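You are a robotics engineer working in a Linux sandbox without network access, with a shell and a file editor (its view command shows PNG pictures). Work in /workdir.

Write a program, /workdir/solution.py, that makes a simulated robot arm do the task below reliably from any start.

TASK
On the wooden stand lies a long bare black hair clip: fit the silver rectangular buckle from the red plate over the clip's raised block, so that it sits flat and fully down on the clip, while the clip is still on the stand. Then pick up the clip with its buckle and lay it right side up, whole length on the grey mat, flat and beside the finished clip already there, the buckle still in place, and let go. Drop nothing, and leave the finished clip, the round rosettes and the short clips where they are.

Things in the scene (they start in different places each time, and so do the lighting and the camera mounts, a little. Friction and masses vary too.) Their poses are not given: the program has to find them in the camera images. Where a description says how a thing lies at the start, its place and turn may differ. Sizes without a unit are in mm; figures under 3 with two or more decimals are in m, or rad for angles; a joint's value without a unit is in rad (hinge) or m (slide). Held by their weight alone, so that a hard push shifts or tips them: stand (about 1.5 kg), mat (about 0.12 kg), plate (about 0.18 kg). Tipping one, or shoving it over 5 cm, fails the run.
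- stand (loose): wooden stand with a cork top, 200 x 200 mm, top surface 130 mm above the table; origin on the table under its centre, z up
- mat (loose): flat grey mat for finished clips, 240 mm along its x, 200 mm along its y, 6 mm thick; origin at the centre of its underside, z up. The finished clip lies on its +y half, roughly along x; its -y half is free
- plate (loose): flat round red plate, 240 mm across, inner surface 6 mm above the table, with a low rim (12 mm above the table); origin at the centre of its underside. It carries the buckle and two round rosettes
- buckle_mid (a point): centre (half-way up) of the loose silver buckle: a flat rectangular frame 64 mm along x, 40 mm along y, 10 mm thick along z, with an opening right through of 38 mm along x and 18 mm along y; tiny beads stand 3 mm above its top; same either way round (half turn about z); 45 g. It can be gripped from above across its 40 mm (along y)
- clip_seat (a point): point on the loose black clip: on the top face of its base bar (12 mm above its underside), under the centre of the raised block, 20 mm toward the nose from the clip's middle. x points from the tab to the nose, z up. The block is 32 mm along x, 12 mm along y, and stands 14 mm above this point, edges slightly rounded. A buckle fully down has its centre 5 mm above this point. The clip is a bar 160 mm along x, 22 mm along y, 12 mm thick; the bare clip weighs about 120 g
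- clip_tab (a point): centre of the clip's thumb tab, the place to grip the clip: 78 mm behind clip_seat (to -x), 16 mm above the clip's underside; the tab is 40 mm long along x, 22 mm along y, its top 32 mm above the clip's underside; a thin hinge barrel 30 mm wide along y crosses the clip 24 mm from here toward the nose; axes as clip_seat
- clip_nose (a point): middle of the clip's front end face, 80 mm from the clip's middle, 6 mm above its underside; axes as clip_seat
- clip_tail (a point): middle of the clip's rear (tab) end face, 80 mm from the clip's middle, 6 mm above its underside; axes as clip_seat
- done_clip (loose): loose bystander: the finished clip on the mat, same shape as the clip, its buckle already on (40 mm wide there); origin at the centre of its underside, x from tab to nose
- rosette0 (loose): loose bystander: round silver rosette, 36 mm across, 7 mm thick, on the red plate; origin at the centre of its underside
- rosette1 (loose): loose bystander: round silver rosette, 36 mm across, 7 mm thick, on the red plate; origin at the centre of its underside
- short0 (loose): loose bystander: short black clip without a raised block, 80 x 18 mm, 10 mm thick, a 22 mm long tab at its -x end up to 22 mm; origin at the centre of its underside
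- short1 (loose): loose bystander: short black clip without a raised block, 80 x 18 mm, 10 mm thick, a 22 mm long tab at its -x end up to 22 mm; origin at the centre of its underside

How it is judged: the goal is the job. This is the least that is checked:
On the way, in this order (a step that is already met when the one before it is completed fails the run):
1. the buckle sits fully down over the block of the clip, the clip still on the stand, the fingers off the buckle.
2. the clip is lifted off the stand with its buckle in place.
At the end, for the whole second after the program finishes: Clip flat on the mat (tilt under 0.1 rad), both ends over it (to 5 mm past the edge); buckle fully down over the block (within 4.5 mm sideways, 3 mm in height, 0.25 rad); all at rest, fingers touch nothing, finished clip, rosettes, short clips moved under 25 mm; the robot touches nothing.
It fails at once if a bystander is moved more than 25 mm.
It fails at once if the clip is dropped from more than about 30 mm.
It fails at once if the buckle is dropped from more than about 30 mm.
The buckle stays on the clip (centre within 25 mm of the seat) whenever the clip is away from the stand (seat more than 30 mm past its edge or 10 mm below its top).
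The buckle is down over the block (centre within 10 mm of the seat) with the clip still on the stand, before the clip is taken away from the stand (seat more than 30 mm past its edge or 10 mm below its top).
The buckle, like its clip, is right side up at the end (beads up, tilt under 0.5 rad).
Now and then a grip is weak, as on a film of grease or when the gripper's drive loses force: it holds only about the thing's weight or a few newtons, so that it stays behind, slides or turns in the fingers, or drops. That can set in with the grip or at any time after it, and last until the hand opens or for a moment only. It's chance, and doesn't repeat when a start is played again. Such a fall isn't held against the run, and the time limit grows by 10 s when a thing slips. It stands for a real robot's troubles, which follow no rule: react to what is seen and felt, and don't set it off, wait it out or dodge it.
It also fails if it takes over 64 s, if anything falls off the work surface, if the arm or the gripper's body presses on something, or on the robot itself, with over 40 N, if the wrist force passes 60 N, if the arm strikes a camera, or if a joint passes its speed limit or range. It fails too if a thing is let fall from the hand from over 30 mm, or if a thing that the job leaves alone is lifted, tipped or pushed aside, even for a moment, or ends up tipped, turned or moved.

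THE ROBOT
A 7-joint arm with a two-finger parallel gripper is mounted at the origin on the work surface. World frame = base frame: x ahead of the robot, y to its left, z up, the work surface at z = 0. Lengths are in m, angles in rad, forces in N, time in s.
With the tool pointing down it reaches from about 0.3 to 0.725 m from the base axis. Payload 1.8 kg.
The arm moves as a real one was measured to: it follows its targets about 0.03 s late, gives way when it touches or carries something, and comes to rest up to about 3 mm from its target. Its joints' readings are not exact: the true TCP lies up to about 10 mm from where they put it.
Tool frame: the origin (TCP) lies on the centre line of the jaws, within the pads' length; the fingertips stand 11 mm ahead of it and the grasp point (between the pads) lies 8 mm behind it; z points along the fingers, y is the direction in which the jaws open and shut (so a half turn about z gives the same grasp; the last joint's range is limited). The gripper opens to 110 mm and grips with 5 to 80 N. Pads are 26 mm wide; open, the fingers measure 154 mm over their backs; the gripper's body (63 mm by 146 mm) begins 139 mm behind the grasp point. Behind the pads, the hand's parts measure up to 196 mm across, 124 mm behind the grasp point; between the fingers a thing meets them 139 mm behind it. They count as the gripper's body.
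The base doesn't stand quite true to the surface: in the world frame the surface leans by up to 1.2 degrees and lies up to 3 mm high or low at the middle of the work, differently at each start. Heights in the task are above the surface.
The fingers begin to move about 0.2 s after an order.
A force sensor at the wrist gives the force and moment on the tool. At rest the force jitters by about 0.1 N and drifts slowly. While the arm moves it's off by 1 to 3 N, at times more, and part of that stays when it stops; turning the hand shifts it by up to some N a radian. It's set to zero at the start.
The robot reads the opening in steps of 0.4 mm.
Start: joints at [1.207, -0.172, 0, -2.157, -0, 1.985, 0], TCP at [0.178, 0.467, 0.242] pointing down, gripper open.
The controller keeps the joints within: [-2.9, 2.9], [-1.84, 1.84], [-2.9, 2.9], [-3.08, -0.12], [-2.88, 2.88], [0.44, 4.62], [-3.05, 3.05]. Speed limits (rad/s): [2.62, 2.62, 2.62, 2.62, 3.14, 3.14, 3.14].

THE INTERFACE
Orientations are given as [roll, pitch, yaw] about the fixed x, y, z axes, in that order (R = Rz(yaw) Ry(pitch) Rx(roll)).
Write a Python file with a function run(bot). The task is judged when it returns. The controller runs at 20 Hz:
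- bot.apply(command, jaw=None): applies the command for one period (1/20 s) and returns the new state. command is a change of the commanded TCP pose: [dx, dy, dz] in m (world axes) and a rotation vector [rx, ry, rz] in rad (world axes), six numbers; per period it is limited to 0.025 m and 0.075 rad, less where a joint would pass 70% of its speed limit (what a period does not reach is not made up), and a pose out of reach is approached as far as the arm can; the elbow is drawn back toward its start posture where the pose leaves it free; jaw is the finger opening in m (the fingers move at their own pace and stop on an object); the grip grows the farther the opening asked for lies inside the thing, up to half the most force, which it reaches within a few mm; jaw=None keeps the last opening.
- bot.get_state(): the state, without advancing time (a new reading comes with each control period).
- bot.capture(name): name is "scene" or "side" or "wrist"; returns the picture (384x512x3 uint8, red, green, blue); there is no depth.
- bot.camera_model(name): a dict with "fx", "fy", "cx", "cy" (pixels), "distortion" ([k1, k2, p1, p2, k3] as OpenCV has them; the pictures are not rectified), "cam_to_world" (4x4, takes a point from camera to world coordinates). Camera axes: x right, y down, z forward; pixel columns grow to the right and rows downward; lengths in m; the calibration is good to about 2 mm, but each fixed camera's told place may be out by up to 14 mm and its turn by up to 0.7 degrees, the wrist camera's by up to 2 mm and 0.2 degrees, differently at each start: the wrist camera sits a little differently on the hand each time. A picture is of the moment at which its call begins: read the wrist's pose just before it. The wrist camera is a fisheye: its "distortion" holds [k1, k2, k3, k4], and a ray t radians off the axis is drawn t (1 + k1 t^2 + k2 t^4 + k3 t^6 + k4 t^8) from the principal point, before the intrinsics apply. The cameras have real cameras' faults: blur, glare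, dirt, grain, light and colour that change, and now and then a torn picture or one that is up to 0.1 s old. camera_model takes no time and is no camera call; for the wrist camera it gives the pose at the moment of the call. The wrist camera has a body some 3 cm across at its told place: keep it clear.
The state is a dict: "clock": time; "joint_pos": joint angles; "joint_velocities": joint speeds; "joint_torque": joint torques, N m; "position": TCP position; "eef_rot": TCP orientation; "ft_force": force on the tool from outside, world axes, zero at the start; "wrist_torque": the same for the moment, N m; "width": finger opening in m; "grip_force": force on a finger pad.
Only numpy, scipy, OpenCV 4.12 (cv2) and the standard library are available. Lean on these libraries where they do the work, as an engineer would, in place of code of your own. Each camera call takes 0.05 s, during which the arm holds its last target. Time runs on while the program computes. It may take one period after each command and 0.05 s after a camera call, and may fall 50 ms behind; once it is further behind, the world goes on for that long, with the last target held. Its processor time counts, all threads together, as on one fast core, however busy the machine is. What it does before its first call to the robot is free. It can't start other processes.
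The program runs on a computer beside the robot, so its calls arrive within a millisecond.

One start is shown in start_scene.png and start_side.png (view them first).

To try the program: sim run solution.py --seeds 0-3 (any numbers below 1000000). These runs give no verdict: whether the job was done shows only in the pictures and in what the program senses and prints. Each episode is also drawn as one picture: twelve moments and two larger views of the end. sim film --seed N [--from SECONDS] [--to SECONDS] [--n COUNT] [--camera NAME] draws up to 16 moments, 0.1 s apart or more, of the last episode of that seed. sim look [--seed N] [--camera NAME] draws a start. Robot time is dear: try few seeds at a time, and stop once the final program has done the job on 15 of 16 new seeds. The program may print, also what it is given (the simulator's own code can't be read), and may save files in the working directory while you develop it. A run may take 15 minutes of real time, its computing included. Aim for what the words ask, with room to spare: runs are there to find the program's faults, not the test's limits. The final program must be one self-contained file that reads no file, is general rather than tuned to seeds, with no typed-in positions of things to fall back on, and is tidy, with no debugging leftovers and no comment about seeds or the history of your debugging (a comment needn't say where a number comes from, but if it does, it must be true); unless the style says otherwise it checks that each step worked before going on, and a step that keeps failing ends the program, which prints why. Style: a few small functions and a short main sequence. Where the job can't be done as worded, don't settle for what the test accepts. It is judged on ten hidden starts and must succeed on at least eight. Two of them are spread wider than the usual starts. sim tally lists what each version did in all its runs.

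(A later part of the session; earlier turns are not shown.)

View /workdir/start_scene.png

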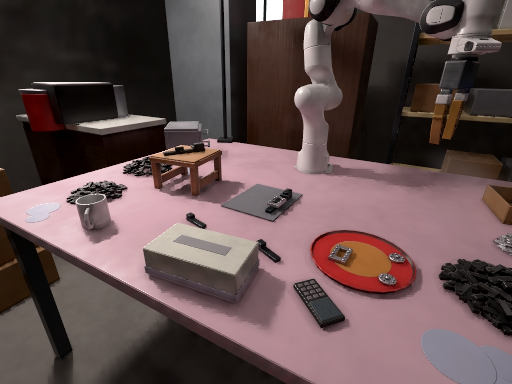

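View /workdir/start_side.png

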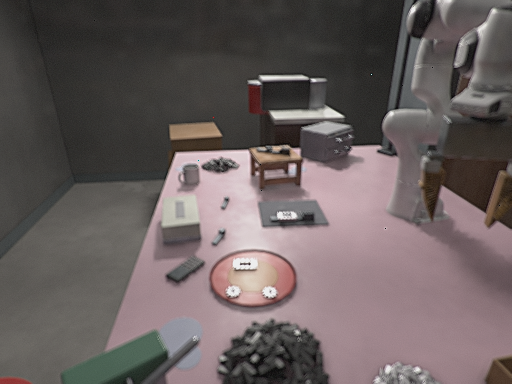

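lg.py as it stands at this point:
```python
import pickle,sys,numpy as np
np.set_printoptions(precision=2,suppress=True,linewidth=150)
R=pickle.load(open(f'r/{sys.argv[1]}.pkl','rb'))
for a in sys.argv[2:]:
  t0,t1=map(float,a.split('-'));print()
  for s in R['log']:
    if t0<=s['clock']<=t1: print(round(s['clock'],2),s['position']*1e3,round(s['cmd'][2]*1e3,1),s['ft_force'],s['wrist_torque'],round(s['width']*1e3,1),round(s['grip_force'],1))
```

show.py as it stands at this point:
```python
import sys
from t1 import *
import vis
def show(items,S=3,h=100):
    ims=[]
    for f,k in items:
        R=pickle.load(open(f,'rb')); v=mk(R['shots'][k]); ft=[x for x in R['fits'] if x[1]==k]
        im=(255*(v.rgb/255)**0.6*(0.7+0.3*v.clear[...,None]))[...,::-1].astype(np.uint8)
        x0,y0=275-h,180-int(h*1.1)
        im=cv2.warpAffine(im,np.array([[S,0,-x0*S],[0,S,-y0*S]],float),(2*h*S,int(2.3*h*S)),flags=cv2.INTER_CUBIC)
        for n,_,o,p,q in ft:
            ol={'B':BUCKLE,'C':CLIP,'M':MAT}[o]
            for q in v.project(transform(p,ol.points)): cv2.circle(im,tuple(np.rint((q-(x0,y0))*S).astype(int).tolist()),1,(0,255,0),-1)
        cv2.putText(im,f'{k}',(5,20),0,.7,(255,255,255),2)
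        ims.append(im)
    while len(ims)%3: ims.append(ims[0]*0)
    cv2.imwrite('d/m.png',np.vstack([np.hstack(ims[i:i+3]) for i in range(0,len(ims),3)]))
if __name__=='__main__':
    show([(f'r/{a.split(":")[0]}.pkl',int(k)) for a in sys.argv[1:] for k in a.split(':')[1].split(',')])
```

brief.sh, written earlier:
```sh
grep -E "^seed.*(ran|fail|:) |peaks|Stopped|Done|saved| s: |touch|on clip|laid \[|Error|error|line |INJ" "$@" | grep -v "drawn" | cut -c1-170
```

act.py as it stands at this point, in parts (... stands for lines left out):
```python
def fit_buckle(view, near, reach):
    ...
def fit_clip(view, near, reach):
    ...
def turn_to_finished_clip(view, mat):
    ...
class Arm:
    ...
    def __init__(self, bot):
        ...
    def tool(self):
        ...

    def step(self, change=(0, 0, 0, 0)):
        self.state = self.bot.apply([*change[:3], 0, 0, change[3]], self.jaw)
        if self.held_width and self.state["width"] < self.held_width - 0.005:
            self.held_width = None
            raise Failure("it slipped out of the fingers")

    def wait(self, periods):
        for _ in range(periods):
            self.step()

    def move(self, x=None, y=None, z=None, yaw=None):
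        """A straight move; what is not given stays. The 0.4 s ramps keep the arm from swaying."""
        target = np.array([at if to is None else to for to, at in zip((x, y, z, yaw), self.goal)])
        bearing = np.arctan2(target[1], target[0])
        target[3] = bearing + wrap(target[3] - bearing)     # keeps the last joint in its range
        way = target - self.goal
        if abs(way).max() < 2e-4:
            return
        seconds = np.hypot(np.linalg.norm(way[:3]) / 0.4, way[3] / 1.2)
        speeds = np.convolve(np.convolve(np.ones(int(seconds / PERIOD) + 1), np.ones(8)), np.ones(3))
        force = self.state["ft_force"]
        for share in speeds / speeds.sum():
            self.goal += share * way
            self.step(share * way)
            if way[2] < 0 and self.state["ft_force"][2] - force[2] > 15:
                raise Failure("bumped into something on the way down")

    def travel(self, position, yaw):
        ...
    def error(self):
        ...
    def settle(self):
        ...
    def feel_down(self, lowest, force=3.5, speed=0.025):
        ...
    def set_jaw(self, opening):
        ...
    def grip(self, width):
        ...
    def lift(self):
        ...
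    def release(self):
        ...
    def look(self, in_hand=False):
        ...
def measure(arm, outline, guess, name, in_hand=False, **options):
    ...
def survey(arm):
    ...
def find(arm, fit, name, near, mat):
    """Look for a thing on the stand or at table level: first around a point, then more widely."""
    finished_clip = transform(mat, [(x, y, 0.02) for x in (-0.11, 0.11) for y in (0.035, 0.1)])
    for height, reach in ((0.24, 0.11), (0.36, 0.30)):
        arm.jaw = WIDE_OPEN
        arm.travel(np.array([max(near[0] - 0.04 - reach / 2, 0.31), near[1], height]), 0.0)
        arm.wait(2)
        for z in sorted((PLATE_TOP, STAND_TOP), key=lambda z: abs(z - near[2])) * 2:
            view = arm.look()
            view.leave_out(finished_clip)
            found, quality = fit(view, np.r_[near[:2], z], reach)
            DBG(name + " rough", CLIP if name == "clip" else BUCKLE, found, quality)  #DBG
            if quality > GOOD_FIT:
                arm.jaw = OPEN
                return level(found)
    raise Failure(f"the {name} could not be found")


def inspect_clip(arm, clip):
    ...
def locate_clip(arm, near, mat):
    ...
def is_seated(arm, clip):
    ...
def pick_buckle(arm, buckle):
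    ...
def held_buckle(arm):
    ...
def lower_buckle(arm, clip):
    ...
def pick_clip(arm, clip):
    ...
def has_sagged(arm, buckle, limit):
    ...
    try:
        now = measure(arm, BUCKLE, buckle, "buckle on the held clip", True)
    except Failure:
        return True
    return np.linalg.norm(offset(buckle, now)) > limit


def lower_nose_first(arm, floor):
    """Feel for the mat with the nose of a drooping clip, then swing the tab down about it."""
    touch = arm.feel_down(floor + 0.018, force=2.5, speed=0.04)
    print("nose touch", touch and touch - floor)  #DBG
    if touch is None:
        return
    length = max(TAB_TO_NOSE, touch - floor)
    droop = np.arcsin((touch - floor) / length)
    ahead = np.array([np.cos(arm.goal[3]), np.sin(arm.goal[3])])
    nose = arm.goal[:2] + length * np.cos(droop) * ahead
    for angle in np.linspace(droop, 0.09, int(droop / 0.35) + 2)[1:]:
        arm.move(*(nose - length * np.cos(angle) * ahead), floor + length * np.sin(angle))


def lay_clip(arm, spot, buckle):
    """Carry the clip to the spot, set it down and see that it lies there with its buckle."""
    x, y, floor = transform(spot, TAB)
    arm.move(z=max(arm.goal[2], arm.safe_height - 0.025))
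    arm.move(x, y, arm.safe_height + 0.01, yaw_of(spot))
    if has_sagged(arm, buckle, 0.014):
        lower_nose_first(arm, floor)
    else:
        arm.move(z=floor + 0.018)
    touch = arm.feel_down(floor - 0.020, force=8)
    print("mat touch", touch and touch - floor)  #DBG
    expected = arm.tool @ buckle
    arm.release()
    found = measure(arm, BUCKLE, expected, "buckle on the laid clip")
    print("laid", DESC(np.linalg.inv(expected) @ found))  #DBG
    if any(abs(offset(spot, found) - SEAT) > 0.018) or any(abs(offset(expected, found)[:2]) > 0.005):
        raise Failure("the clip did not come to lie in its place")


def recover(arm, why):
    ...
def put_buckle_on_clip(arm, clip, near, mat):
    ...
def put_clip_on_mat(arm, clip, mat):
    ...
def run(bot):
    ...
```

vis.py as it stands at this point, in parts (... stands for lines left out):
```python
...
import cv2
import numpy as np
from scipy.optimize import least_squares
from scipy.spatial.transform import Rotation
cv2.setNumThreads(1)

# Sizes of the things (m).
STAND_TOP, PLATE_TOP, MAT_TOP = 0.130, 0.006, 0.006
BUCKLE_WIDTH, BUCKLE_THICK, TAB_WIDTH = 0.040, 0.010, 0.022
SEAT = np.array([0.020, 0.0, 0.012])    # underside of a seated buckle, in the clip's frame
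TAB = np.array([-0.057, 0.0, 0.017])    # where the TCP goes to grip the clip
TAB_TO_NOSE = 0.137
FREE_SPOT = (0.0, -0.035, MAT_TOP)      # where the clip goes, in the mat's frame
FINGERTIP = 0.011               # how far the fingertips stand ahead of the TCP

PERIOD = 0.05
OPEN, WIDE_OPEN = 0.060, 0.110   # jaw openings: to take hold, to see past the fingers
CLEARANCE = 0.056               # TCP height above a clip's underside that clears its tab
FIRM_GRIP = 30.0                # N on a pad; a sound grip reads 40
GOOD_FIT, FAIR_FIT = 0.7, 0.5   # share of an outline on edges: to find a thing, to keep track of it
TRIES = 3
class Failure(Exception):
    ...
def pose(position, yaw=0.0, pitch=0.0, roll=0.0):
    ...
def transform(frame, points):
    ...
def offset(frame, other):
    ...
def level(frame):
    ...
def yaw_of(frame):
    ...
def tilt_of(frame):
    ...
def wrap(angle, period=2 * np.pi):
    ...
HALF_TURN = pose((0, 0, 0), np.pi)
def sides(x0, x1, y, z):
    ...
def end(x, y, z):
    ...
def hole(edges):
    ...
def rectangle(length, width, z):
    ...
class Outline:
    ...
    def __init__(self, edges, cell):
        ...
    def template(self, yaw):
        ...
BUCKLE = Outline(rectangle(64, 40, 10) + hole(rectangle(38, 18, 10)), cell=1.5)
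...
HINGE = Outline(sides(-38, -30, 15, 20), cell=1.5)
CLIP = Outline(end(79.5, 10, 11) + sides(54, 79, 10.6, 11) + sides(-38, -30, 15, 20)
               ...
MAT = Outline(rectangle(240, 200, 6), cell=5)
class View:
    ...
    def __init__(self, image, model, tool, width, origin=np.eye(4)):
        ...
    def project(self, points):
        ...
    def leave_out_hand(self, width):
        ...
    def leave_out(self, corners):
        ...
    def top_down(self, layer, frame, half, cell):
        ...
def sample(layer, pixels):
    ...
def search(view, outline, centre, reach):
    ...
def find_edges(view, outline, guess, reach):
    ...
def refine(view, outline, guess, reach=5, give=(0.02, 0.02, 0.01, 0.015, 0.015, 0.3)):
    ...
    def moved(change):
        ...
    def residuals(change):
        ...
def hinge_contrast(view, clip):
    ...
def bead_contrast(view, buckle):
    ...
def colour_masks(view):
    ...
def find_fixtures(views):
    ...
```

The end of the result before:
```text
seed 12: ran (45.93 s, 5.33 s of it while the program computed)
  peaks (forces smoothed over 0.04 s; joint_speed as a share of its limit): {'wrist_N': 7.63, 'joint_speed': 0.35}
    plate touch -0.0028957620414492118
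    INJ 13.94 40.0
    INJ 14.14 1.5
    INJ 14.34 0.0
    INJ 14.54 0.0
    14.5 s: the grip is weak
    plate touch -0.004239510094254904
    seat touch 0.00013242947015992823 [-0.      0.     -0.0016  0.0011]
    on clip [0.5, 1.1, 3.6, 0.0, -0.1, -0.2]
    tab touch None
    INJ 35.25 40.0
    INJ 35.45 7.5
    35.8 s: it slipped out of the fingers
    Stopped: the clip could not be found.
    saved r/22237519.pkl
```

```bash
cd /workdir; sed -n '/INJ 35.25/,$p' o2.txt; python3 lg.py 22237519 35.2-36.0; sim film --seed 12 --from 35.2 --to 36.4 --n 12 --camera side; sim tally | tail -3; python3 - <<'E'
import pickle,cv2,numpy as np
R=pickle.load(open('/workdir/r/22237519.pkl','rb'))
cv2.imwrite('/workdir/d/m.png',np.hstack([(255*(R['shots'][k][2][...,::-1]/255)**.7).astype(np.uint8) for k in (-9,-8,-1)]))
E
```

View /workdir/d/m.png

```text
    INJ 35.25 40.0
    INJ 35.45 7.5
    35.8 s: it slipped out of the fingers
    either [(0.21, 0.3), (0.16, 0.0), (0.25, 0.01), (0.16, 0.01)]
    38.5 #37 clip rough [552.0, 24.9, 199.0, 0.2, 0.5, -2.1] 0.21
    either [(0.46, 0.03), (0.48, 0.24), (0.0, 0.0), (0.0, 0.0)]
    38.5 #38 clip rough [477.1, 21.2, 9.1, 0.0, -0.1, -159.0] 0.48
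    either [(0.2, 0.37), (0.11, 0.0), (0.25, 0.0), (0.13, 0.03)]
    38.5 #39 clip rough [558.2, 23.0, 172.9, 0.0, 0.3, -2.3] 0.2
    either [(0.49, 0.03), (0.51, 0.13), (0.0, 0.0), (0.0, 0.0)]
    38.5 #40 clip rough [477.1, 21.2, 8.0, 0.1, -0.1, -158.9] 0.51
    either [(0.33, 0.04), (0.53, 0.13), (0.26, 0.06), (0.16, 0.01)]
    40.6 #41 clip rough [451.6, 259.1, 129.4, 0.1, -0.0, 177.0] 0.53
    either [(0.58, 0.12), (0.66, 0.15), (0.0, 0.0), (0.0, 0.0)]
    40.6 #42 clip rough [449.4, 312.6, 22.4, 0.4, -0.2, 171.3] 0.66
    either [(0.37, 0.1), (0.46, 0.18), (0.33, 0.02), (0.17, 0.04)]
    40.6 #43 clip rough [451.6, 258.5, 131.9, 0.1, -0.0, 176.7] 0.46
    either [(0.48, 0.08), (0.61, 0.12), (0.0, 0.0), (0.0, 0.0)]
    40.6 #44 clip rough [449.6, 311.6, 23.6, 0.4, -0.2, 171.3] 0.61
    Stopped: the clip could not be found.
    saved r/22237519.pkl
seed 12 drawn, picture: /workdir/pics/film_20_12.png
1 run

35.2 [414.37 252.65 172.72] 0.8 [-0.47  2.99 -3.15] [-0.03  0.05  0.02] 19.6 40.0
35.25 [417.86 232.06 173.41] 0.8 [ 0.73 -0.2  -3.18] [-0.11  0.05  0.01] 19.6 40.0
35.3 [421.32 212.16 174.1 ] 0.8 [-0.51  0.12 -1.74] [-0.09  0.05  0.01] 19.6 40.0
35.35 [424.85 192.94 174.82] 0.8 [-0.56  0.5  -1.81] [-0.06  0.06 -0.  ] 19.6 40.0
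35.4 [428.54 173.99 175.52] 0.8 [ 0.78  2.08 -1.75] [0.   0.07 0.02] 19.6 40.0
35.45 [432.35 154.89 176.21] 0.8 [ 0.33  3.74 -0.82] [0.06 0.08 0.  ] 21.4 7.5
35.5 [436.09 135.38 176.89] 0.8 [ 0.82  2.84 -0.37] [ 0.02 -0.01  0.03] 22.1 0.5
35.55 [440.06 115.58 178.  ] 0.8 [1.02 4.88 0.31] [-0.01 -0.01  0.01] 22.1 0.0
35.6 [443.84  95.67 179.37] 0.8 [ 2.27  2.55 -0.12] [-0.03 -0.03  0.02] 22.1 0.0
35.65 [447.24  75.81 180.55] 0.8 [-0.13  0.79  0.11] [-0.03 -0.05  0.02] 22.1 0.0
35.7 [450.31  56.06 181.21] 0.8 [0.15 1.89 1.11] [-0.04 -0.01  0.01] 22.1 0.0
35.75 [453.35  36.48 181.76] 0.8 [-0.78 -0.05 -1.27] [-0.04 -0.    0.03] 15.2 0.0
35.8 [456.38  17.09 182.6 ] 0.8 [ 0.38  1.21 -0.56] [-0.04  0.01  0.01] 12.0 0.0
36.0 [459.06   4.52 184.01] 0.1 [0.2  3.51 0.04] [0.06 0.02 0.01] 10.2 0.0
picture: /workdir/pics/part_1_12.png
version 5, dev.py: 8 runs, on seeds 10-17; peak wrist force 8 N, highest fall 8 mm, largest shift of a thing to be left alone 1 mm
version 6, dev_a.py: 1 runs, on seeds 12; peak wrist force 8 N, highest fall 82 mm, largest shift of a thing to be left alone 1 mm
The program as it stands hasn't run.
```

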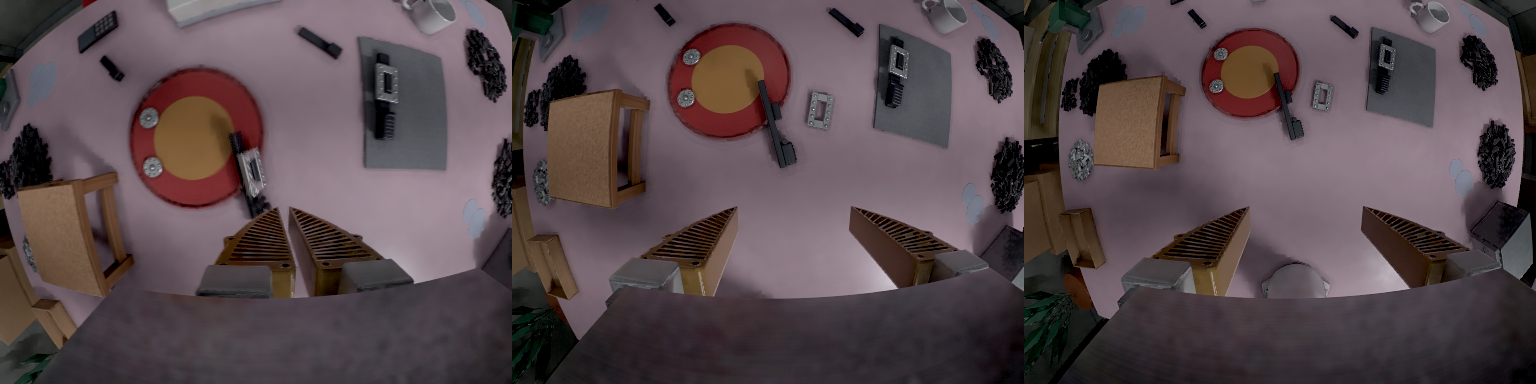

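```bash
cd /workdir; (cat vis.py act.py rec.py inj.py; echo "FAULTS=[(2,1.2,1.9,0.0217)]") > dev_a.py; sim run dev_a.py --seeds 14-14 > o2.txt; bash brief.sh o2.txt; cp dev_a.py dev_b.py; sed -i '$d' dev_b.py; echo "FAULTS=[(1,4.6,5.2,0.043)]" >> dev_b.py;  sim run dev_b.py --seeds 15-15 > o3.txt; bash brief.sh o3.txt; tail -2 o2.txt o3.txt
```

```text
seed 14: ran (38.68 s, 5.47 s of it while the program computed)
  peaks (forces smoothed over 0.04 s; joint_speed as a share of its limit): {'wrist_N': 30.0, 'joint_speed': 0.36}
    plate touch -0.0018282072015425518
    seat touch 0.0028081246191655196 [-0.0003  0.0002 -0.0018 -0.0001]
    on clip [0.9, -0.8, 1.9, 0.2, -0.1, 0.4]
    tab touch None
    INJ 24.5 40.0
    INJ 24.7 3.5
    INJ 24.9 3.2
    nose touch 0.12351020028487951
    27.9 s: bumped into something on the way down
    Stopped: the clip could not be found.
    saved r/22295115.pkl
seed 15: ran (30.54 s, 0.39 s of it while the program computed)
  peaks (forces smoothed over 0.04 s; joint_speed as a share of its limit): {'wrist_N': 5.99, 'joint_speed': 0.34}
    plate touch -0.00512613414196369
    INJ 18.64 40.0
    INJ 18.84 0.0
    INJ 19.04 0.0
    seat touch None [-0.     -0.     -0.0018 -0.0003]
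    on clip [1.3, 0.1, -0.3, 0.0, -0.0, 0.4]
    tab touch None
    mat touch 0.0003891966995442364
    laid [0.8, -0.3, -0.5, 0.3, -0.1, -0.5]
    Done: the clip lies on the mat with its buckle on.
    saved r/22317672.pkl
tail: option used in invalid context -- 2
```

```bash
cd /workdir; python3 lg.py 22295115 24.6-25.6 26.5-28.9; sed -n '/INJ 24.9/,/bumped/p' o2.txt; sim film --seed 14 --from 24.6 --to 30 --n 16 --camera scene
```

```text

24.6 [ 402.83 -176.88  178.84] 0.9 [-0.57  0.39 -1.22] [-0.09  0.08  0.  ] 21.8 5.3
24.65 [ 406.09 -157.83  179.78] 0.9 [ 0.06 -0.66 -1.35] [-0.09  0.02 -0.  ] 21.8 3.9
24.7 [ 409.53 -138.57  180.9 ] 0.9 [-0.76 -1.76 -2.14] [-0.06 -0.03 -0.  ] 21.8 3.5
24.75 [ 412.96 -119.16  182.02] 0.9 [-0.52  1.96 -2.26] [ 0.01 -0.07 -0.02] 21.8 3.4
24.8 [416.26 -99.76 183.02] 0.9 [ 0.01  1.2  -1.24] [ 0.01 -0.13 -0.01] 21.8 3.4
24.85 [419.2  -80.53 183.75] 0.9 [ 1.22 -0.16 -2.46] [-0.02 -0.03  0.  ] 21.8 3.3
24.9 [421.83 -61.49 184.18] 0.9 [-0.55 -0.03 -1.19] [-0.02  0.1   0.  ] 21.8 3.2
24.95 [424.31 -42.69 184.45] 0.9 [ 0.55  0.65 -1.21] [-0.08  0.21  0.  ] 21.8 3.1
25.0 [426.96 -23.93 185.06] 0.9 [ 1.09  1.62 -0.56] [-0.07  0.22 -0.  ] 21.8 3.0
25.05 [430.01  -5.1  186.39] 0.9 [ 1.69  0.16 -2.29] [-0.01 -0.14 -0.01] 21.8 3.0
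25.1 [433.63  14.05 188.18] 0.9 [ 1.03  0.71 -2.6 ] [-0.06  0.   -0.  ] 21.8 3.0
25.15 [436.75  33.39 189.67] 0.9 [ 0.41 -1.27 -1.71] [ 0.01 -0.13  0.01] 21.8 3.0
25.2 [439.78  52.7  190.69] 0.9 [-0.6   0.42 -2.5 ] [0.   0.01 0.01] 21.8 3.0
25.25 [442.78  71.93 191.24] 0.9 [ 0.53  1.5  -3.31] [-0.05  0.04  0.01] 20.0 40.0
25.3 [446.02  91.47 191.68] 0.9 [ 0.54  1.08 -2.16] [-0.02 -0.06  0.01] 20.0 40.0
25.35 [449.32 111.02 192.23] 0.9 [ 1.   -0.69 -3.37] [ 0.03 -0.06  0.  ] 20.0 40.0
25.4 [452.55 130.1  193.  ] 0.9 [ 0.17 -0.94 -4.67] [-0.   -0.08  0.  ] 20.0 40.0
25.45 [455.63 148.87 193.94] 0.9 [ 1.55 -1.11 -2.82] [ 0.01 -0.08 -0.  ] 20.0 40.0
25.5 [458.53 167.15 194.96] 0.8 [ 0.01 -0.1  -3.93] [ 0.12 -0.07  0.  ] 20.0 40.0
25.55 [461.14 184.03 195.85] 0.7 [-0.49  1.98 -2.83] [ 0.31 -0.08 -0.02] 20.0 40.0
25.6 [463.46 198.27 196.51] 0.6 [-0.2   2.89 -2.51] [ 0.41 -0.07  0.01] 20.0 40.0

26.5 [468.81 223.71 192.59] -2.0 [-0.66  0.34 -1.94] [-0.01 -0.01 -0.01] 20.0 40.0
26.55 [469.18 223.88 189.78] -2.0 [-1.    0.67 -2.09] [ 0.02 -0.05 -0.  ] 20.0 40.0
26.6 [469.69 224.07 187.15] -2.0 [ 0.36  1.51 -2.1 ] [ 0.03 -0.08  0.  ] 20.0 40.0
26.65 [470.08 224.17 184.95] -2.0 [-0.3   1.42 -2.43] [ 0.04 -0.09 -0.01] 20.0 40.0
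26.7 [470.28 224.15 183.11] -2.0 [ 0.06  0.65 -2.41] [ 0.03 -0.09  0.  ] 20.0 40.0
26.75 [470.3  224.07 181.47] -2.0 [-0.32  0.4  -1.78] [ 0.02 -0.1  -0.01] 20.0 40.0
26.8 [470.21 224.02 179.83] -2.0 [-0.45  0.32 -1.83] [ 0.01 -0.08  0.01] 20.0 40.0
26.85 [470.08 224.01 178.03] -2.0 [-0.86  0.34 -1.89] [ 0.02 -0.08 -0.01] 20.0 40.0
26.9 [469.99 224.03 176.02] -2.0 [-0.49  0.09 -1.52] [ 0.03 -0.06  0.01] 20.0 40.0
26.95 [469.97 224.08 173.86] -2.0 [-0.91  0.35 -1.73] [ 0.03 -0.06  0.02] 20.0 40.0
27.0 [470.06 224.11 171.69] -2.0 [-0.71  0.61 -2.26] [ 0.04 -0.06 -0.  ] 20.0 40.0
27.05 [470.21 224.09 169.57] -2.0 [ 0.17  0.3  -2.27] [ 0.04 -0.08  0.02] 20.0 40.0
27.1 [470.36 224.04 167.54] -2.0 [-0.02  0.14 -1.77] [ 0.01 -0.09 -0.01] 20.0 40.0
27.15 [470.44 223.99 165.58] -2.0 [-0.02  0.59 -1.9 ] [ 0.03 -0.09  0.  ] 20.0 40.0
27.2 [470.44 223.97 163.65] -2.0 [-0.13  0.21 -1.96] [ 0.02 -0.07  0.  ] 20.0 40.0
27.25 [470.39 223.99 161.73] -2.0 [-0.21  0.44 -1.7 ] [ 0.03 -0.07  0.01] 20.0 40.0
27.3 [470.33 224.05 159.78] -2.0 [ 0.21  0.37 -1.55] [ 0.03 -0.06  0.  ] 20.0 40.0
27.35 [470.31 224.07 157.8 ] -2.0 [ 0.22  0.14 -1.69] [ 0.03 -0.07  0.  ] 20.0 40.0
27.4 [470.29 224.1  155.75] -2.0 [ 0.07  0.55 -2.24] [ 0.04 -0.06 -0.01] 20.0 40.0
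27.45 [470.33 224.08 153.72] -2.0 [ 0.08  0.66 -1.62] [ 0.02 -0.07 -0.01] 20.0 40.0
27.5 [470.39 224.04 151.7 ] -2.0 [-0.01  0.82 -1.76] [ 0.03 -0.07  0.01] 20.0 40.0
27.55 [470.44 224.   149.68] -2.0 [-0.12  0.84 -1.71] [ 0.02 -0.07  0.01] 20.0 40.0
27.6 [471.28 224.17 148.71] -2.0 [0.66 0.71 3.17] [-0.2   0.14  0.  ] 20.0 40.0
27.65 [471.68 224.18 148.72] -0.4 [-0.85 -0.04  4.14] [-0.15  0.31  0.02] 20.0 40.0
27.7 [471.39 224.27 148.61] -1.1 [ 0.35 -0.12  6.38] [-0.33 -0.04  0.  ] 20.0 40.0
27.75 [470.69 224.27 148.51] -1.8 [0.98 0.18 9.04] [-0.28 -0.42  0.03] 20.0 40.0
27.8 [469.51 224.21 148.38] -2.2 [ 1.26  0.53 11.86] [-0.11 -0.53  0.01] 20.0 40.0
27.85 [467.31 224.18 148.26] -2.2 [ 1.66  0.4  15.51] [-0.11 -0.66  0.01] 20.0 40.0
27.9 [464.14 224.17 148.09] -2.2 [ 1.43  0.82 18.14] [-0.23 -0.81 -0.01] 20.0 40.0
27.95 [460.69 224.18 147.91] -2.2 [ 1.09  0.69 21.25] [-0.31 -0.93 -0.  ] 20.0 40.0
28.15 [457.74 223.71 147.79] 0.0 [ 0.71  0.38 21.94] [-0.04 -0.54 -0.  ] 20.0 40.0
28.2 [458.15 223.54 147.78] 0.0 [ 0.92  0.61 21.9 ] [-0.01 -0.52  0.02] 20.0 40.0
28.25 [458.23 223.6  147.79] 0.0 [ 0.95  0.09 22.21] [-0.28 -0.57 -0.  ] 20.0 40.0
28.3 [458.01 223.73 147.67] -2.5 [ 1.29 -0.66 25.28] [-0.59 -0.72 -0.01] 20.0 40.0
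28.35 [457.74 223.87 147.55] -0.5 [ 1.3  -0.69 27.1 ] [-0.67 -0.88  0.  ] 20.0 40.0
28.4 [457.57 224.   147.47] -0.5 [ 1.31 -0.98 28.15] [-0.74 -0.92 -0.01] 20.0 40.0
28.45 [457.29 224.   147.4 ] -0.5 [ 1.68 -0.88 28.89] [-0.72 -1.01 -0.01] 20.0 40.0
28.5 [456.87 223.93 147.34] -0.5 [ 1.9  -0.88 29.4 ] [-0.63 -1.04  0.01] 20.0 40.0
28.55 [456.26 223.86 147.28] -0.5 [ 1.53 -0.84 30.18] [-0.61 -1.05  0.  ] 20.0 40.0
28.6 [455.55 223.83 147.26] 0.7 [ 1.5  -0.68 28.7 ] [-0.56 -1.08 -0.02] 20.0 40.0
28.65 [454.99 223.83 147.3 ] 1.5 [ 1.44 -0.85 26.51] [-0.54 -1.12 -0.02] 20.0 40.0
28.7 [454.89 223.83 147.43] 2.2 [ 1.72 -0.58 23.07] [-0.56 -1.21 -0.01] 20.0 40.0
28.75 [454.83 223.66 147.55] 2.2 [ 2.29 -0.15 20.09] [-0.34 -1.25 -0.01] 20.0 40.0
28.8 [454.39 223.36 147.72] 2.2 [ 2.33 -0.06 16.54] [-0.18 -1.31 -0.02] 20.0 40.0
28.85 [453.66 223.19 147.94] 2.2 [ 2.79  0.2  12.4 ] [-0.02 -1.42  0.01] 20.0 40.0
28.9 [452.83 223.19 148.18] 2.2 [2.03 0.95 9.99] [ 0.15 -1.11 -0.02] 20.0 40.0
    INJ 24.9 3.2
    25.9 #27 buckle on the held clip [78.7, 0.7, -6.7, -179.7, 0.7, -0.1] 0.2
    25.9 #28 buckle on the held clip [78.8, 0.8, 1.7, -179.7, 0.7, -0.2] 0.0
    25.9 #29 buckle on the held clip [78.8, 0.8, 1.7, -179.7, 0.7, -0.2] 0.0
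    25.9 #30 buckle on the held clip [78.8, 0.8, 1.7, -179.7, 0.7, -0.2] 0.0
    25.9 #31 buckle on the held clip [79.4, 0.7, -2.4, -179.7, 0.7, -0.3] 0.2
    25.9 #32 buckle on the held clip [78.8, 0.8, 1.7, -179.7, 0.7, -0.2] 0.0
    nose touch 0.12351020028487951
    27.9 s: bumped into something on the way down
picture: /workdir/pics/part_2_14.png
```

View /workdir/pics/part_2_14.png

```bash
cd /workdir; python3 show.py 22295115:27,35,36
```

View /workdir/d/m.png

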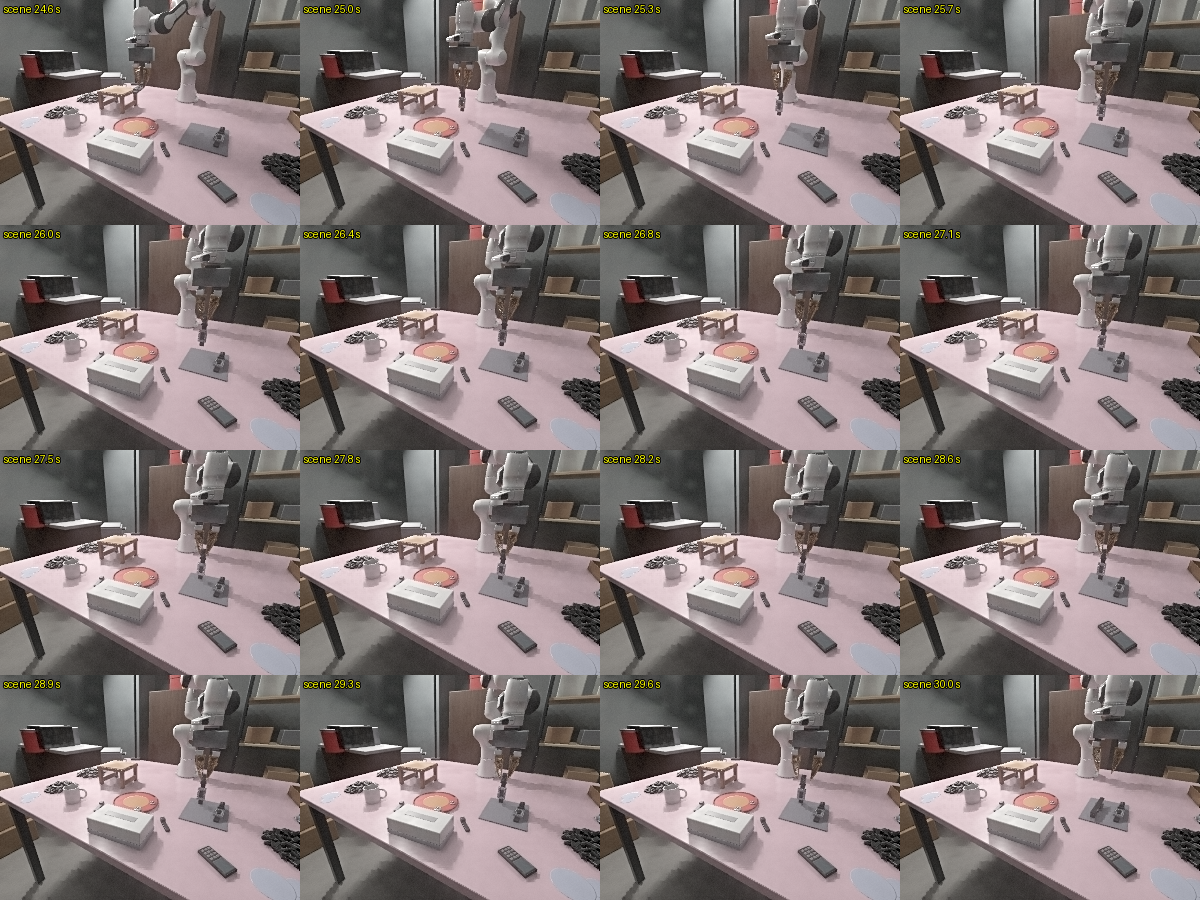

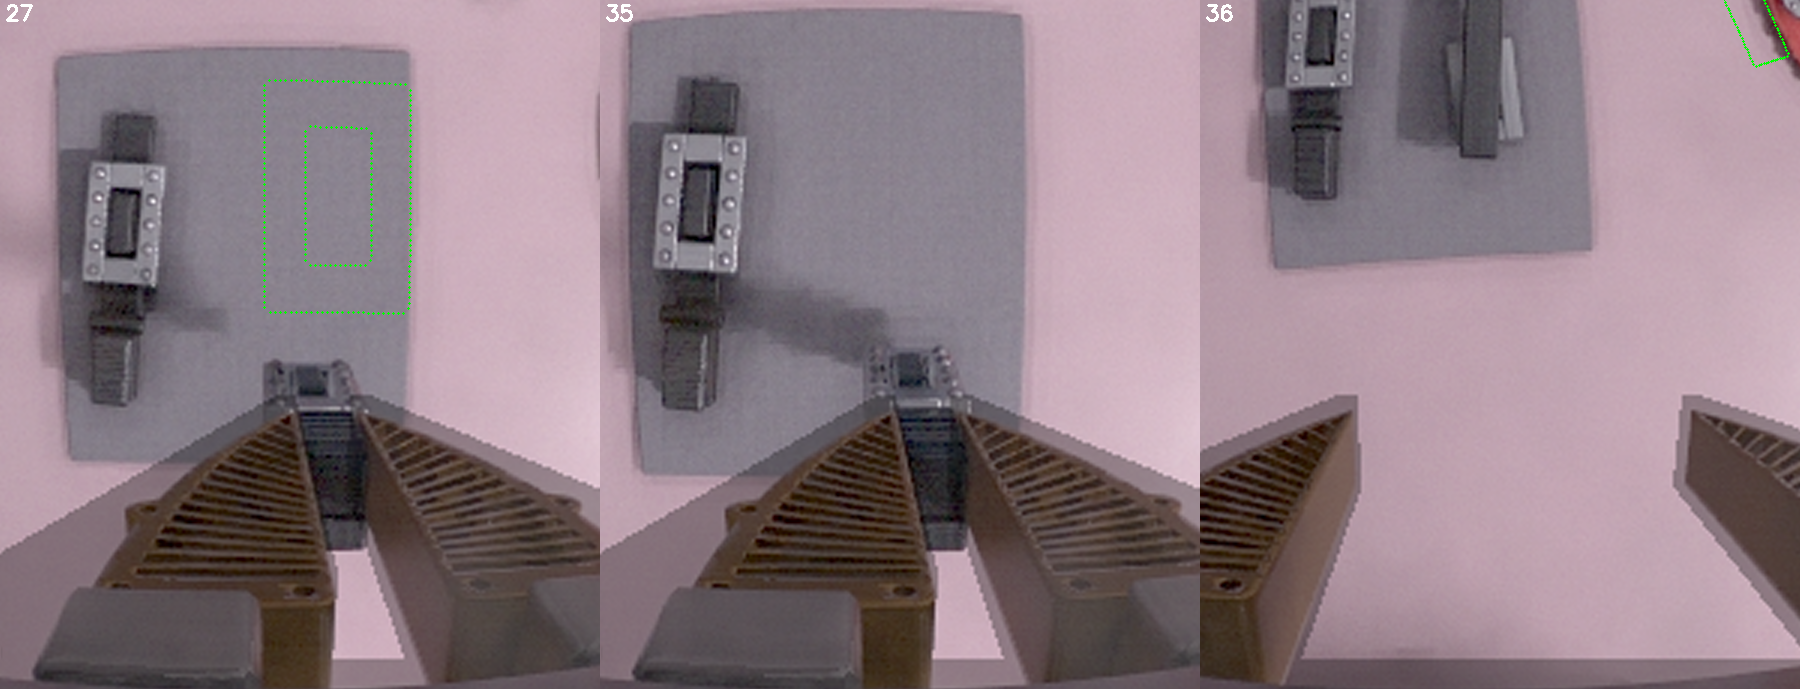

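```bash
cd /workdir; python3 - <<'E'
s=open('act.py').read()
a=s.index("def lower_nose_first"); b=s.index("def lay_clip")
s=s[:a]+'''def lower_nose_first(arm, ground):
    """Feel for the ground with the nose of a drooping clip, then swing the tab down about it."""
    free = arm.state["ft_force"][2]
    lowest = ground + TAB[2] + 0.012
    touch = arm.feel_down(lowest, force=2.5, speed=0.04)
    print("nose touch", touch and touch - ground)  #DBG
    if touch is None:
        return
    droop = np.arcsin(min((touch - ground) / TAB_TO_NOSE, 1.0))
    pace = 0.0
    while arm.goal[2] > lowest and droop > 0:
        pace = min(pace + 0.0004, 0.003)
        back = -pace * np.sin(droop)
        give_way = 0.00015 * max(arm.state["ft_force"][2] - free - 9, 0)
        arm.advance((back * np.cos(arm.goal[3]), back * np.sin(arm.goal[3]), give_way - pace * np.cos(droop), 0))
        droop -= pace / TAB_TO_NOSE


'''+s[b:]
s=s.replace("lower_nose_first(arm, floor)","lower_nose_first(arm, spot[2, 3])")
s=s.replace('''    def wait(self''','''    def advance(self, change):
        self.goal += change
        self.step(change)

    def wait(self''')
s=s.replace('''            self.goal += share * way
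            self.step(share * way)
''','''            self.advance(share * way)
''')
s=s.replace("for height, reach in ((0.24, 0.11), (0.36, 0.30)):","for height, reach in ((0.24, 0.11), (0.24, 0.11), (0.36, 0.30)):").replace("abs(z - near[2])) * 2:","abs(z - near[2])):")
open('act.py','w').write(s)
s=open('vis.py').read()
s=s.replace("TAB_TO_NOSE = 0.137","TAB_TO_NOSE = 0.136")
open('vis.py','w').write(s)
E
(cat vis.py act.py rec.py inj.py; echo "FAULTS=[(2,1.2,1.9,0.0217)]") > dev_a.py; sim run dev_a.py --seeds 14-14 > o2.txt; bash brief.sh o2.txt; sed -n '/nose touch/,$p' o2.txt;  (cat vis.py act.py rec.py inj.py; echo "FAULTS=[(2,1.2,99,0.02175)]") > dev_b.py; sim run dev_b.py --seeds 16-16 > o3.txt; bash brief.sh o3.txt;sed -n '/nose touch/,$p' o3.txt | grep -v INJ
```

```text
seed 14: ran (38.8 s, 0.65 s of it while the program computed)
  peaks (forces smoothed over 0.04 s; joint_speed as a share of its limit): {'wrist_N': 6.42, 'joint_speed': 0.36}
    plate touch -0.0018098455988131215
    seat touch 0.002343111613476667 [-0.0002  0.0001 -0.0013 -0.0001]
    on clip [0.6, -0.8, 1.6, 0.1, -0.1, 0.4]
    tab touch None
    23.7 s: the clip has slipped in the fingers
    INJ 24.29 40.0
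    INJ 24.49 11.4
    INJ 24.69 4.0
    INJ 24.89 3.8
    on clip [0.6, -0.0, 2.6, 0.1, -0.1, 0.0]
    tab touch None
    mat touch -0.004545147364071904
    laid [0.7, -1.1, 0.3, 0.2, -0.1, -0.2]
    Done: the clip lies on the mat with its buckle on.
    saved r/22400967.pkl
seed 16: ran (42.23 s, 0.43 s of it while the program computed)
  peaks (forces smoothed over 0.04 s; joint_speed as a share of its limit): {'wrist_N': 8.04, 'joint_speed': 0.32}
    plate touch -0.0036621786733738206
    14.1 s: the grip is weak
    plate touch -0.0037886240927804196
    INJ 25.03 40.0
    INJ 25.23 40.0
    INJ 25.43 40.0
    INJ 25.63 40.0
    INJ 25.83 40.0
    INJ 26.03 40.0
    INJ 26.23 40.0
    INJ 26.43 40.0
    INJ 26.63 40.0
    INJ 26.83 40.0
    INJ 27.03 40.0
    INJ 27.43 40.0
    INJ 27.63 40.0
    INJ 27.83 40.0
    INJ 28.03 40.0
    INJ 28.23 40.0
    INJ 28.43 40.0
    INJ 28.63 40.0
    INJ 28.83 40.0
    INJ 29.03 40.0
    INJ 29.23 40.0
    INJ 29.43 40.0
    INJ 29.63 40.0
    seat touch -0.0016873532173123096 [-0.0002 -0.0001 -0.0023  0.0017]
    INJ 29.83 40.0
    INJ 30.03 40.0
    on clip [0.1, 0.1, 0.9, 0.0, -0.0, -0.6]
    tab touch None
    mat touch -0.0022341847146670826
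    laid [-0.3, -0.6, -2.9, 0.2, -0.0, 0.1]
    Done: the clip lies on the mat with its buckle on.
    saved r/22432085.pkl
```

```bash
cd /workdir; cat > inj.py <<'E'

_apply=Rec.apply
INJ=dict(t=None,d=0,off=False)
def apply(s,c,j=None):
    st=s.b.get_state()
    if WHAT[0]<st['width']<WHAT[1] and j<0.03 and st['grip_force']>30: INJ['d']+=np.hypot(c[0],c[1])
    if INJ['t'] is None and INJ['d']>DIST: INJ['t']=st['clock']; print('INJ',st['clock'])
    if INJ['t'] and j>0.05: INJ['off']=True
    if INJ['t'] and not INJ['off'] and st['clock']-INJ['t']<DUR: j=JAW
    return _apply(s,c,j)
Rec.apply=apply
E
(cat vis.py act.py rec.py inj.py; echo "WHAT=(.015,.025);DIST=.12;DUR=.7;JAW=.0217") > dev_a.py; sim run dev_a.py --seeds 14-14 > o2.txt; bash brief.sh o2.txt; sed -n '/nose touch/,$p' o2.txt;  (cat vis.py act.py rec.py inj.py; echo "WHAT=(.015,.025);DIST=.12;DUR=99;JAW=.0217") > dev_b.py; sim run dev_b.py --seeds 16-16 > o3.txt; bash brief.sh o3.txt;sed -n '/nose touch/,$p' o3.txt
```

```text
seed 14: ran (50.15 s, 0.65 s of it while the program computed)
  peaks (forces smoothed over 0.04 s; joint_speed as a share of its limit): {'wrist_N': 19.59, 'joint_speed': 0.42}
    plate touch -0.001899540461335683
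    seat touch 0.00204602669254364 [-0.0004  0.0003 -0.0015 -0.0003]
    on clip [0.7, -0.7, 1.3, 0.1, -0.1, 0.4]
    tab touch None
    INJ 24.3417
    nose touch 0.14052023199993222
    mat touch -0.0074598193458544765
    laid [4.5, -1.1, 5.2, -0.1, -0.3, -0.9]
    35.8 s: the clip did not come to lie in its place
    on clip [0.2, -1.1, -1.4, -0.1, -0.2, 0.0]
    tab touch None
    mat touch 0.006687932169548834
    laid [-4.6, 0.5, -5.2, 0.1, -0.0, 0.2]
    Done: the clip lies on the mat with its buckle on.
    saved r/22484200.pkl
    nose touch 0.14052023199993222
    mat touch -0.0074598193458544765
    35.7 #33 buckle on the laid clip [416.0, 219.6, 20.5, 0.4, -0.9, 2.4] 0.91
    35.7 #34 buckle on the laid clip [416.0, 219.6, 20.1, 0.5, -0.9, 2.5] 0.9
    laid [4.5, -1.1, 5.2, -0.1, -0.3, -0.9]
    35.8 s: the clip did not come to lie in its place
    either [(0.76, 0.14), (0.67, 0.03), (0.76, 0.14), (0.32, 0.06)]
    38.9 #38 clip rough [396.5, 217.5, 13.4, 0.0, -0.3, 2.6] 0.76
    40.7 #39 clip [396.1, 219.2, 10.1, -0.0, -0.0, 2.7] 0.68
    40.7 #40 clip [396.2, 219.1, 10.3, 0.0, 0.0, 2.6] 0.75
    40.7 #41 buckle [416.4, 219.0, 20.8, -0.1, -0.1, 2.7] 0.94
    40.7 #42 buckle [416.4, 219.0, 20.6, -0.1, -0.1, 2.6] 0.92
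    on clip [0.2, -1.1, -1.4, -0.1, -0.2, 0.0]
    tab touch None
    grip 0.019601999999999998 39.95307594537735
    42.9 #43 buckle [76.6, 1.0, 7.1, -179.9, 0.4, -0.0] 0.96
    42.9 #44 buckle [76.6, 1.0, 7.3, -179.9, 0.4, -0.0] 0.95
    43.5 #45 buckle on the held clip [76.5, 1.0, 7.5, -180.0, 0.8, -0.0] 0.93
    43.5 #46 buckle on the held clip [76.6, 1.0, 7.6, -179.9, 0.8, -0.1] 0.92
    45.1 #47 buckle on the held clip [71.5, 1.6, 8.9, 179.9, 0.5, 0.1] 0.63
    45.1 #48 buckle on the held clip [71.4, 1.6, 8.6, 180.0, 0.4, 0.1] 0.67
    mat touch 0.006687932169548834
    48.8 #49 buckle on the laid clip [542.9, 227.2, 19.2, -0.0, -0.4, 3.2] 0.93
    48.8 #50 buckle on the laid clip [542.9, 227.3, 19.7, 0.0, -0.4, 3.2] 0.97
    laid [-4.6, 0.5, -5.2, 0.1, -0.0, 0.2]
    Done: the clip lies on the mat with its buckle on.
    saved r/22484200.pkl
seed 14 drawn, picture: /workdir/pics/film_25_14.png
1 run
seed 16: ran (53.73 s, 3.48 s of it while the program computed)
  peaks (forces smoothed over 0.04 s; joint_speed as a share of its limit): {'wrist_N': 7.39, 'joint_speed': 0.39}
    plate touch -0.003651995883213178
    seat touch -0.003515106716388855 [-0.0001 -0.0001 -0.0017  0.001 ]
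    on clip [1.2, 0.3, 1.3, 0.0, -0.1, -0.4]
    tab touch None
    INJ 25.2917
    nose touch 0.1415290926395643
    mat touch -0.007878274507467455
    laid [-3.5, -0.8, 3.3, 0.2, -0.0, 0.8]
    35.1 s: the clip did not come to lie in its place
    on clip [1.7, 0.5, -4.3, 0.1, -0.1, 0.3]
    tab touch None
    mat touch 0.0034107614126443475
    laid [-0.7, -0.9, -5.1, 0.3, -0.2, 0.0]
    Done: the clip lies on the mat with its buckle on.
    saved r/22529005.pkl
    nose touch 0.1415290926395643
    mat touch -0.007878274507467455
    35.1 #33 buckle on the laid clip [336.6, -438.4, 27.9, 0.0, -0.6, 5.7] 0.88
    35.1 #34 buckle on the laid clip [336.6, -438.5, 27.9, 0.0, -0.6, 5.6] 0.87
    laid [-3.5, -0.8, 3.3, 0.2, -0.0, 0.8]
    35.1 s: the clip did not come to lie in its place
    either [(0.39, 0.0), (0.52, 0.02), (0.37, 0.0), (0.34, 0.1)]
    38.2 #38 clip rough [316.6, -427.7, 116.6, 0.0, -0.1, 176.1] 0.34
    either [(0.66, 0.1), (0.66, 0.04), (0.66, 0.1), (0.41, 0.06)]
    38.2 #39 clip rough [319.5, -441.6, 36.9, 0.1, 0.0, 5.7] 0.66
    either [(0.36, 0.0), (0.48, 0.02), (0.1, 0.0), (0.37, 0.13)]
    39.0 #40 clip rough [317.3, -440.3, 116.8, 0.1, -0.1, -172.5] 0.37
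    either [(0.68, 0.09), (0.66, 0.04), (0.68, 0.09), (0.29, 0.05)]
    39.0 #41 clip rough [319.5, -441.7, 36.7, 0.0, 0.0, 5.7] 0.68
    either [(0.38, 0.02), (0.39, 0.01), (0.47, 0.03), (0.17, 0.0)]
    40.5 #42 clip rough [314.2, -441.2, 116.2, -0.0, -0.0, 4.9] 0.47
    either [(0.87, 0.12), (0.71, 0.03), (0.87, 0.12), (0.37, 0.07)]
    40.5 #43 clip rough [316.6, -443.8, 35.8, 0.1, -0.0, 5.5] 0.87
    44.3 #44 clip [314.5, -441.6, 18.7, 0.2, -0.1, 5.1] 0.85
    44.3 #45 clip [314.5, -441.5, 19.0, 0.1, 0.0, 5.2] 0.85
    44.3 #46 buckle [336.1, -439.0, 26.5, 0.2, -0.1, 5.6] 0.81
    44.3 #47 buckle [336.1, -439.1, 26.5, 0.2, -0.1, 5.5] 0.81
    on clip [1.7, 0.5, -4.3, 0.1, -0.1, 0.3]
    tab touch None
    grip 0.019965 39.92044853487215
    46.3 #48 buckle [79.6, -1.2, 7.7, -179.3, 0.4, -0.1] 0.74
    46.3 #49 buckle [79.6, -1.2, 7.7, -179.3, 0.4, -0.1] 0.73
    47.0 #50 buckle on the held clip [79.5, -1.1, 7.3, -178.9, 0.4, -0.4] 0.81
    47.0 #51 buckle on the held clip [79.5, -1.1, 7.3, -178.9, 0.4, -0.3] 0.83
    48.7 #52 buckle on the held clip [79.2, -0.6, 3.8, -179.7, 0.4, -1.5] 0.61
    48.7 #53 buckle on the held clip [79.2, -0.6, 3.9, -179.7, 0.4, -1.6] 0.61
    mat touch 0.0034107614126443475
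    52.3 #54 buckle on the laid clip [475.2, -425.2, 26.1, 1.1, -0.4, 5.4] 0.83
    52.3 #55 buckle on the laid clip [475.3, -425.2, 26.8, 1.0, -0.5, 5.4] 0.81
    laid [-0.7, -0.9, -5.1, 0.3, -0.2, 0.0]
    Done: the clip lies on the mat with its buckle on.
    saved r/22529005.pkl
seed 16 drawn, picture: /workdir/pics/film_26_16.png
1 run
```

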